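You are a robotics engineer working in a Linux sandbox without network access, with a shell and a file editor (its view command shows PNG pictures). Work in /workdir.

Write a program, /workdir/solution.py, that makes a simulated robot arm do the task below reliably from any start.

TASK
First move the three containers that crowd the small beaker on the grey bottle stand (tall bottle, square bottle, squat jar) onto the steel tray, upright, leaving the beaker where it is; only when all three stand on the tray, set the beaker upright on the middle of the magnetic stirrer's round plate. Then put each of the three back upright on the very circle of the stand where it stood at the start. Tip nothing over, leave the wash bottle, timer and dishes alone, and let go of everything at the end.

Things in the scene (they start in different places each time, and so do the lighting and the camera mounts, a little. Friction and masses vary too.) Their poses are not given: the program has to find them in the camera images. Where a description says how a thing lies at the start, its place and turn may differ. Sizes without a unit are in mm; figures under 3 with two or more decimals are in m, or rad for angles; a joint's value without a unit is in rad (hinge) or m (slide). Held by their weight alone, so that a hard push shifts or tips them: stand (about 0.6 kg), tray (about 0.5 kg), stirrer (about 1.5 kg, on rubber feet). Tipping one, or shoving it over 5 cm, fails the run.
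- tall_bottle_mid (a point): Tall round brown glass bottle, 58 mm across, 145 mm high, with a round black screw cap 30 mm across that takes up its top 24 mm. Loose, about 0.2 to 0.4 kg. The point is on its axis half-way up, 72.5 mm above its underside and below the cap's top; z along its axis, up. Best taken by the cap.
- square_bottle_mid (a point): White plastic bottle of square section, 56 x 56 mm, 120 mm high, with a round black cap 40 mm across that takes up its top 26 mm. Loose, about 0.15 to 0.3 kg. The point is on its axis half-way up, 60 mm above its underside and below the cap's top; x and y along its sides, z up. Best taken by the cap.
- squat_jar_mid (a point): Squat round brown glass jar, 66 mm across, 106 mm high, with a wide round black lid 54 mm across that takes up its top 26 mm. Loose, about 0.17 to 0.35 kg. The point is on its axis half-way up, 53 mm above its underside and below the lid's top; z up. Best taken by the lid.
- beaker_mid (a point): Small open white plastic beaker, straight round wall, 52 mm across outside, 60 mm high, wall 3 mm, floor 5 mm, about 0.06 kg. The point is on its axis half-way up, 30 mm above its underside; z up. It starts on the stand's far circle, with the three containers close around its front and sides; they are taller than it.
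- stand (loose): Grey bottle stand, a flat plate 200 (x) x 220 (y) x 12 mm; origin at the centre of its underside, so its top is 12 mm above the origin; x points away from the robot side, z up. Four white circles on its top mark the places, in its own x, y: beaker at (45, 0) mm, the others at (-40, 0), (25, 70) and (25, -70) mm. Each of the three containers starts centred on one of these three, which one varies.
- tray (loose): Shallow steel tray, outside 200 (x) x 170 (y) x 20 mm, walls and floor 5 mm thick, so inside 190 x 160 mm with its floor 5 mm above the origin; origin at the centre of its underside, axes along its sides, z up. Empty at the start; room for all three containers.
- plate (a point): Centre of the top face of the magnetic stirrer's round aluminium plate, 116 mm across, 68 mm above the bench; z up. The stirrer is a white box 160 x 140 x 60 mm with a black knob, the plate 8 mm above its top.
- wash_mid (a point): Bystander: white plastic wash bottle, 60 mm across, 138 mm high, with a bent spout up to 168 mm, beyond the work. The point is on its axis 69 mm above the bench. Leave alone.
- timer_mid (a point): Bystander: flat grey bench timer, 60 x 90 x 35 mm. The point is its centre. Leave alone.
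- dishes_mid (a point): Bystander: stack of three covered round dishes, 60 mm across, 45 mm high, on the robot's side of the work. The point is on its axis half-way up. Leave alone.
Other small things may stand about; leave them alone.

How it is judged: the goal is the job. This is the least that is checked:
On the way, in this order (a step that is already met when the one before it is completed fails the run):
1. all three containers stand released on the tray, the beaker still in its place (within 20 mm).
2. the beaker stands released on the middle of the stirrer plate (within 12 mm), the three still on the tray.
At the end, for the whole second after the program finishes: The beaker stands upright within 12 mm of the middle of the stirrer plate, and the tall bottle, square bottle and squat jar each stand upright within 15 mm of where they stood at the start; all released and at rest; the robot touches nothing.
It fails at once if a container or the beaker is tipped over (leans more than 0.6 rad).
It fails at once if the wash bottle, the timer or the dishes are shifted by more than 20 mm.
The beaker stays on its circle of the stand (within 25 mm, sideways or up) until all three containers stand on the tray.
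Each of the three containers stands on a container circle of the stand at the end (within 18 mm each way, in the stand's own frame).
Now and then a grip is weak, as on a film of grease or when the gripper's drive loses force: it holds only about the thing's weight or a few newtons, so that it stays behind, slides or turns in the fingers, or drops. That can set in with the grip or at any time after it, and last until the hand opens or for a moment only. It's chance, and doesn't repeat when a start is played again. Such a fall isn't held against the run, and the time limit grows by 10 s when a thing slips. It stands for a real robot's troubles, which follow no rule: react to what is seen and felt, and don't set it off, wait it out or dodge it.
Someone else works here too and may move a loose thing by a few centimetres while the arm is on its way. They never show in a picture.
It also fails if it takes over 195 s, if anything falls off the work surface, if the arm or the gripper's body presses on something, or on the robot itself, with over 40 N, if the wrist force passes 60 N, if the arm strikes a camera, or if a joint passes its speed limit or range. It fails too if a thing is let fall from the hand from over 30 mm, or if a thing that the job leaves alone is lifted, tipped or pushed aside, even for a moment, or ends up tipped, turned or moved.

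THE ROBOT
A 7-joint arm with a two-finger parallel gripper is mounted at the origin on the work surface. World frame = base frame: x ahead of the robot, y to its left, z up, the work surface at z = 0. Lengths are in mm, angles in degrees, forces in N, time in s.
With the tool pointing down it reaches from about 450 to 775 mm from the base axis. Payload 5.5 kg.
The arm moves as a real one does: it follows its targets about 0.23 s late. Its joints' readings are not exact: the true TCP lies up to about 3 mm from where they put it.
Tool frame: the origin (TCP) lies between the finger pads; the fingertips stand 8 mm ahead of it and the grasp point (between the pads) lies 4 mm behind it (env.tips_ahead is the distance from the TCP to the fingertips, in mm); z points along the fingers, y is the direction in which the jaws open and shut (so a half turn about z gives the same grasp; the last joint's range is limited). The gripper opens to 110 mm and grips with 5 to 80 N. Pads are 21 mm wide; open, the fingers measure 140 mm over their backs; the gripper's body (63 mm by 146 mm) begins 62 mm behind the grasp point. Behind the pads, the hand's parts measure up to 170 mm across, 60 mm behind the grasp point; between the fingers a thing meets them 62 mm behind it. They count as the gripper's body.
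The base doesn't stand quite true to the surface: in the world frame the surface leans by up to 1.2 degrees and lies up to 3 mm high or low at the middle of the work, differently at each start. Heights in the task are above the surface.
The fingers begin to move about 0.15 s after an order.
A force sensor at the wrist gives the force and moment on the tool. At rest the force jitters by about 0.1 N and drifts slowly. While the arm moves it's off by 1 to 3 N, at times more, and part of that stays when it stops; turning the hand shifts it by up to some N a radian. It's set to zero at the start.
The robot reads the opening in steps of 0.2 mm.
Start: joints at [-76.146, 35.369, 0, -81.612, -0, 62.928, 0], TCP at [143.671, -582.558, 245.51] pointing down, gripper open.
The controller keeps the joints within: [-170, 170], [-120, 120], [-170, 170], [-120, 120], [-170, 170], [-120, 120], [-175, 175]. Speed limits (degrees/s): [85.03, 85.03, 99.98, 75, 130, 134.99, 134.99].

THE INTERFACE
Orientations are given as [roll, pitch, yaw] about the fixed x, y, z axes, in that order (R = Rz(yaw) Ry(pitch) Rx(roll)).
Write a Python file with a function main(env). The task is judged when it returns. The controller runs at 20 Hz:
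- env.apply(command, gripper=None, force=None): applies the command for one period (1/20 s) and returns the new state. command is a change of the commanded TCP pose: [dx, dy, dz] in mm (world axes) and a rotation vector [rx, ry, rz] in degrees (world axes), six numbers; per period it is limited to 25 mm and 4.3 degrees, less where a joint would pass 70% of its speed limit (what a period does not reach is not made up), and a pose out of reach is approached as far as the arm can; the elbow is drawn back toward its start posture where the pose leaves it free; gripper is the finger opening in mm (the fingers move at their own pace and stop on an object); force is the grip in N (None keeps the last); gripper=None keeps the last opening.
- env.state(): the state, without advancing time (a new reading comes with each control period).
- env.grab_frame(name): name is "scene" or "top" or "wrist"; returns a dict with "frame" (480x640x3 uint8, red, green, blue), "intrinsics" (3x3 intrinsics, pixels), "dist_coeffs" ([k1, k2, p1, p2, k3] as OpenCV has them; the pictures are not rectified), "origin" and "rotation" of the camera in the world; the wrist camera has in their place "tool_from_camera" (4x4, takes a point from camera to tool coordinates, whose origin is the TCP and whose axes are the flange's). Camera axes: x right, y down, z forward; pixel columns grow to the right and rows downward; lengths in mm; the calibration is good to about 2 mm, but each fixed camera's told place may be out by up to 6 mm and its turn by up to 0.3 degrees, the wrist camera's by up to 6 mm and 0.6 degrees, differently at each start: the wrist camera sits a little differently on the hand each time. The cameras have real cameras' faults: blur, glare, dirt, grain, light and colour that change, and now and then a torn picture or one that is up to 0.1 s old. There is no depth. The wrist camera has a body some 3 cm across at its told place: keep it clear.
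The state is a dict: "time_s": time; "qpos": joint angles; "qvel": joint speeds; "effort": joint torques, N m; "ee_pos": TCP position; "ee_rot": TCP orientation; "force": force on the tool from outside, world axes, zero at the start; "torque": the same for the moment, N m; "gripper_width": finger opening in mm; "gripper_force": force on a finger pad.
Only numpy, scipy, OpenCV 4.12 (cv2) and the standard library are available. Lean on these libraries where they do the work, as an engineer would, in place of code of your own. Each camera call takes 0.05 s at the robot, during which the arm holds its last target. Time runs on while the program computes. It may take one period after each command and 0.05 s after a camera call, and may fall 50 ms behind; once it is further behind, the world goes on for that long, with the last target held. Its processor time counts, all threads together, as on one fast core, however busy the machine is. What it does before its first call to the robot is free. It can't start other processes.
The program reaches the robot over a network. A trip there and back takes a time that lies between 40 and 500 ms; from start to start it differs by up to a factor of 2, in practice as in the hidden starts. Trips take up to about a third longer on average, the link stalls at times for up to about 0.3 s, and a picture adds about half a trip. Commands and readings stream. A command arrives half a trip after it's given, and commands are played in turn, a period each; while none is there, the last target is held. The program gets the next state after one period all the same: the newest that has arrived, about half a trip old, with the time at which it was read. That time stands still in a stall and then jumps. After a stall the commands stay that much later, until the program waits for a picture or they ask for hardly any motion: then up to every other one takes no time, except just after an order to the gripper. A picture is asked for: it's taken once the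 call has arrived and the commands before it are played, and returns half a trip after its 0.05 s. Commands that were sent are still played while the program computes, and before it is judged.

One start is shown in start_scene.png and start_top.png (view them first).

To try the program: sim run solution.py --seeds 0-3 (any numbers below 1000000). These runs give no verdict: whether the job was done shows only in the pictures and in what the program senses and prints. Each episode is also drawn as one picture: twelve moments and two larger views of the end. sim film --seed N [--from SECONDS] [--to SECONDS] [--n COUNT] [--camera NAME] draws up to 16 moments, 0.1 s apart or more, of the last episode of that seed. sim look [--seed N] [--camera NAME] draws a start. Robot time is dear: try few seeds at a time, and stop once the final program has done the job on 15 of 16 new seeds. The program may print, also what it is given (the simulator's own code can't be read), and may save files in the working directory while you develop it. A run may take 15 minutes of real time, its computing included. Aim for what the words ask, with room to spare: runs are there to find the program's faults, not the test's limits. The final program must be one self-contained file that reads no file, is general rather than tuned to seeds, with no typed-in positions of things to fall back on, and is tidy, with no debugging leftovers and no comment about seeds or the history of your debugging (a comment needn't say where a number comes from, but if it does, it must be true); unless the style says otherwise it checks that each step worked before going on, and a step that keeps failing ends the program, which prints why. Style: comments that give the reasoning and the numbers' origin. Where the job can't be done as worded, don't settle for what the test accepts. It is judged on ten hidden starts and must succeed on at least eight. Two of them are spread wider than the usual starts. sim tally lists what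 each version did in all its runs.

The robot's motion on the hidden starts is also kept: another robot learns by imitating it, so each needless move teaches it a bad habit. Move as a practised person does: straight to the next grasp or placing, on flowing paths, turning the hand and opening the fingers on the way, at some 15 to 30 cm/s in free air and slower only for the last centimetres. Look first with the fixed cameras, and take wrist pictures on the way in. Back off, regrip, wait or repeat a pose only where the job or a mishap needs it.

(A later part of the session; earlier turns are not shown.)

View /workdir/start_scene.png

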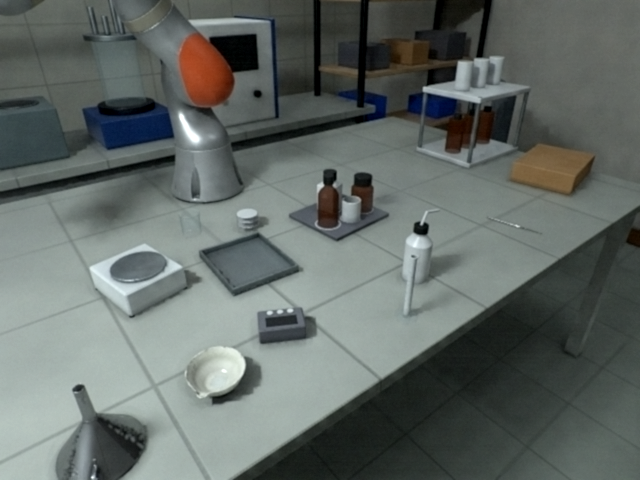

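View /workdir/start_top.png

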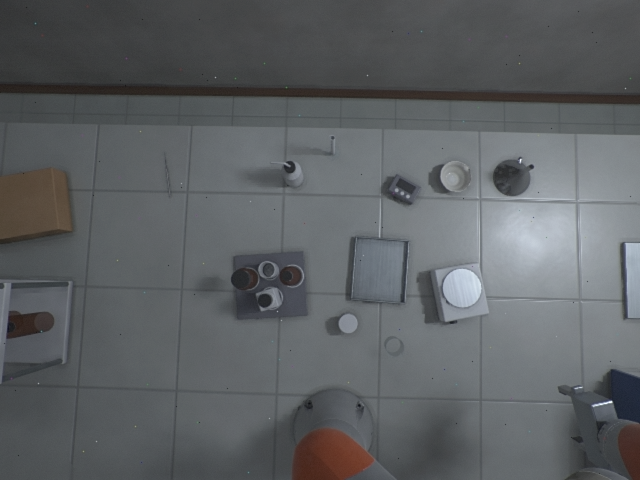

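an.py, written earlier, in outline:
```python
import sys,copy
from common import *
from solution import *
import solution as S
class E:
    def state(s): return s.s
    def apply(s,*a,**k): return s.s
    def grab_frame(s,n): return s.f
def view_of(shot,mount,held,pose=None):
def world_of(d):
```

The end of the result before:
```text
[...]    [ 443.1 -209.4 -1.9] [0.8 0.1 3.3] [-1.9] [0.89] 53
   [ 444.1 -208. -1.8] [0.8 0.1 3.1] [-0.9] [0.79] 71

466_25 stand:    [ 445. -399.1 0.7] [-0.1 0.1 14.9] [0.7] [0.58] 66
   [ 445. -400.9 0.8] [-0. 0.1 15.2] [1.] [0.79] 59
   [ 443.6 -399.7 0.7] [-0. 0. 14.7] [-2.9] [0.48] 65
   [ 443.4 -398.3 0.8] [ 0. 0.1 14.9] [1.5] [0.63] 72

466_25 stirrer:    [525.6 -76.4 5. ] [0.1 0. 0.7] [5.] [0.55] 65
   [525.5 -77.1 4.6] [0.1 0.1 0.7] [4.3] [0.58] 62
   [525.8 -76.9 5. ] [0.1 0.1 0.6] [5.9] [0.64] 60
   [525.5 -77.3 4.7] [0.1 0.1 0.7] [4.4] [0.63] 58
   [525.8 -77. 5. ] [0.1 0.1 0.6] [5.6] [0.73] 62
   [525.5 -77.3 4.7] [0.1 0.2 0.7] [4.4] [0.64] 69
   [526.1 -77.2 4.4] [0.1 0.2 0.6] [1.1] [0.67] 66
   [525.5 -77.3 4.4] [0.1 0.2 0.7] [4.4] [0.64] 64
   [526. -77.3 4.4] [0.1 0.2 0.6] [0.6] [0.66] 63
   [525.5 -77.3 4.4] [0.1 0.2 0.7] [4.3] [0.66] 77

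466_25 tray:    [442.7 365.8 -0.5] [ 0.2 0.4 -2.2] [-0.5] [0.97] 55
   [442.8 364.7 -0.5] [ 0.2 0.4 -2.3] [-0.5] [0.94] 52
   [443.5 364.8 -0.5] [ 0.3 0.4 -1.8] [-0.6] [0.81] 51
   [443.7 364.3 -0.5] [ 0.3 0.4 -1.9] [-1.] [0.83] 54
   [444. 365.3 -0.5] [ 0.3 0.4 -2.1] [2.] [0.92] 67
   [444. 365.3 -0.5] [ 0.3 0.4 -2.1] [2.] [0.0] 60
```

```bash
cd /workdir; cat > t13.py <<'E'
from an import *
L=np.arange(-14,16,2)
def prof(v,o,p,reach=10):
    ray=(v.origin-p[:3])/(v.origin[2]-p[2])
    s=np.array([max(v.search(o,p+flat_pose(*l*ray,t),reach,.7,crisp=True)[0] for t in (-.015,0,.015)) for l in L])
    return '%4d '%L[s.argmax()]+' '.join('%2d'%(100*x) for x in s)
for tag,zs,zp in(('446_16',-9.3,-7),('466_25',-3.9,-3.8),('464_0',3,1),('462_14',2.7,-1)):
    log,shots,ev=get(tag)
    for n,z,cnt in(('stand',zs,3),('stirrer',zp,2)):
      for e in [e for e in ev if e['n']=='inspect' and e['a'][0]==n][:cnt]:
        v=view_of(shots[e['s1']-1],e['mount'],e['k'].get('held'),e['pose']);w=world_of(e['post']);p=w.supports[n].copy()
        ray=(v.origin-p[:3])/(v.origin[2]-p[2]);p[:3]+=(z-p[2])*ray
        o=support_outline(n,to_local(p,v.origin));o=v.in_sight(o,p,[w.solid(i) for i in w.items])
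        print(tag,n,e['t'])
        if n=='stand':
            print('  edge ',prof(v,o[o[:,6]==0],p));print('  lines',prof(v,o[o[:,6]==1],p))
            o2=v.in_sight(np.vstack([ring(r,12,40,c) for c in CIRCLES for r in(32.9,36.2)]),p,[w.solid(i) for i in w.items]);print('  redge',prof(v,o2,p))
            i=e['a'][1];f=w.foot(*w.items[i]);f[:3]+=(z-w.supports[n][2])*(v.origin-f[:3]-[0,0,KINDS[i].height])/(v.origin[2]-f[2]-KINDS[i].height)
            print('  cap  ',prof(v,ring(KINDS[i].held/2,KINDS[i].height,60),f))
        else:
            print('  ring ',prof(v,o[o[:,2]==68],p));print('  box  ',prof(v,o[o[:,2]<68],p))
E
python3 t13.py; cat > t14.py <<'E'
from an import *
A=[]
for tag,n,k in(('446_16','stand',0),('466_25','stirrer',1),('466_25','stand',0),('464_0','stand',1)):
    log,shots,ev=get(tag);e=[e for e in ev if e['n']=='inspect' and e['a'][0]==n][k];v=view_of(shots[e['s1']-1],e['mount'],e['k'].get('held'),e['pose'])
    c=np.dstack([np.hypot(v.crisp[...,0],v.crisp[...,1])]*2+[np.hypot(v.crisp[...,2],v.crisp[...,3])])*400
    A.append(np.vstack([np.clip((np.exp(v.log)*1.15-.15)*140,0,255)[:400,60:540,::-1],c.clip(0,255)[:400,60:540]]))
cv2.imwrite('a.png',np.hstack(A).astype(np.uint8))
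E
python3 t14.py
```

View /workdir/a.png

```text
446_16 stand 3.9833
  edge     4 19 19 19 21 24 21 19 22 26 32 29 22 22 23 22
  lines    4 62 62 63 62 62 62 62 63 64 64 64 64 63 63 62
  redge  -10 56 57 57 57 57 56 56 56 55 54 53 54 55 56 57
  cap    -14 39 39 39 38 37 35 33 31 30 29 29 28 27 28 28
446_16 stand 14.7583
  edge    -2 19 19 20 20 20 21 30 30 21 20 23 21 20 21 19
  lines    2 27 29 33 38 45 51 56 59 60 59 56 51 44 37 33
  redge    4 34 32 31 30 33 38 42 44 46 47 44 39 34 32 34
  cap     -8 33 39 46 48 46 43 40 36 31 28 25 25 23 23 22
446_16 stand 24.575
  edge    -2 24 24 24 24 27 32 35 30 25 25 23 23 25 22 21
  lines   -2 33 37 41 47 53 60 64 63 60 54 46 40 35 33 30
  redge   -2 34 36 37 39 44 51 56 55 51 44 39 37 38 37 35
  cap     -4 28 31 38 47 51 57 51 40 35 33 30 28 29 29 28
446_16 stirrer 38.1
  ring     6 15 15 16 17 18 19 20 23 23 22 24 22 18 18 19
  box     14 18 22 23 22 22 21 22 22 23 23 23 21 21 25 25
446_16 stirrer 39.5667
  ring     0 16 17 19 19 21 27 29 31 30 26 26 23 23 24 24
  box      2 30 28 30 32 30 31 31 36 39 32 30 30 29 34 28
466_25 stand 4.075
  edge    -2 26 25 26 26 26 30 33 31 27 26 29 32 30 27 25
  lines    8 43 46 48 51 55 58 62 65 68 70 71 72 71 68 65
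  redge    8 36 37 37 39 40 42 46 49 53 57 59 59 57 53 48
  cap     -6 39 40 41 43 46 44 45 41 42 38 35 34 35 32 32
466_25 stand 16.1
  edge     2 24 25 25 24 23 24 26 26 31 30 31 26 27 24 23
  lines    6 24 25 26 28 32 35 40 45 53 63 67 64 58 48 40
  redge    6 28 30 32 33 33 35 37 41 47 50 58 55 45 41 38
  cap      0 27 29 32 35 41 52 61 63 58 46 35 30 26 25 23
466_25 stand 27.925
  edge    10 27 27 28 31 30 30 30 30 30 33 31 33 34 29 30
  lines    6 32 33 34 36 38 40 45 49 54 58 59 57 51 46 41
  redge    6 36 38 40 42 41 41 42 46 49 54 58 53 49 44 41
  cap      2 21 23 25 26 27 31 40 54 54 48 33 28 25 23 23
466_25 stirrer 43.7917
  ring    -2 15 15 16 17 17 18 20 20 20 17 17 17 16 16 16
  box      8 17 21 21 21 21 18 19 21 22 28 22 28 25 19 19
466_25 stirrer 45.2333
  ring     0 15 14 15 16 18 21 23 26 25 24 21 19 18 19 18
  box      8 27 24 26 28 29 28 28 28 30 33 30 41 27 26 26
464_0 stand 6.6917
  edge     8 18 18 18 18 18 19 21 22 22 22 23 24 20 19 19
  lines    4 57 59 61 62 63 64 65 66 67 67 66 66 64 63 63
  redge    4 43 43 45 47 49 52 54 57 59 60 59 58 54 51 50
  cap     -6 32 33 34 37 37 36 35 33 33 32 29 29 28 27 27
464_0 stand 17.9333
  edge     6 11 13 13 13 14 18 20 21 19 19 21 21 18 19 19
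  lines    4 51 52 54 54 58 58 61 63 65 66 66 65 62 59 57
  redge    4 43 45 47 49 52 52 55 58 59 59 57 56 53 50 49
  cap     -4 20 21 22 28 35 40 39 34 25 21 22 23 21 18 16
464_0 stand 28.2833
  edge    -4 23 23 21 22 24 26 23 21 23 24 22 21 22 22 20
  lines    2 29 30 32 34 36 41 45 51 54 50 42 36 32 28 26
  redge    2 25 29 30 30 35 39 39 46 48 43 38 36 33 29 30
  cap     -2 21 22 23 28 32 39 41 40 37 28 25 24 23 23 22
464_0 stirrer 43.7833
  ring     0 20 22 24 24 28 29 29 30 30 27 26 23 21 21 19
  box      0 26 26 25 26 31 27 27 32 25 25 25 24 24 24 23
464_0 stirrer 45.175
  ring     0 19 20 22 25 25 32 39 40 36 30 27 25 24 24 22
  box      0 27 26 29 29 27 31 29 34 25 27 27 25 23 24 23
462_14 stand 5.2583
  edge     2 19 19 18 18 25 28 23 25 31 29 22 20 21 23 21
  lines    0 53 56 57 59 60 62 62 63 62 62 61 60 57 56 53
  redge    0 43 44 47 48 51 53 54 56 55 55 54 52 49 46 44
  cap     -8 30 32 32 32 31 30 28 27 26 24 24 24 22 22 21
462_14 stand 14.875
  edge     0 24 25 25 24 24 25 29 33 29 24 26 25 24 24 23
  lines    0 65 67 66 67 67 68 67 69 67 68 65 66 64 64 64
  redge    8 56 57 57 59 59 59 59 61 60 61 61 62 59 60 60
  cap     -6 29 34 41 47 48 42 35 27 24 22 22 21 22 21 23
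462_14 stand 22.9167
  edge    -2 26 27 26 26 28 31 32 32 26 26 24 25 23 23 25
  lines    0 29 31 34 37 41 46 56 65 64 57 47 42 36 32 30
  redge    0 29 31 33 34 40 43 46 57 57 45 41 37 31 31 30
  cap     -6 32 34 35 38 39 38 38 30 28 26 25 25 24 24 25
462_14 stirrer 36.0333
  ring     6 23 25 26 28 29 31 31 29 30 31 32 28 27 25 25
  box    -10 13 15 16 14 13 13 14 15 14 11 11 12 12 10 10
462_14 stirrer 37.6417
  ring     2 22 22 24 26 27 31 37 41 42 40 33 28 29 27 29
  box     -2 18 19 18 18 22 20 22 20 16 15 15 14 14 14 14
```

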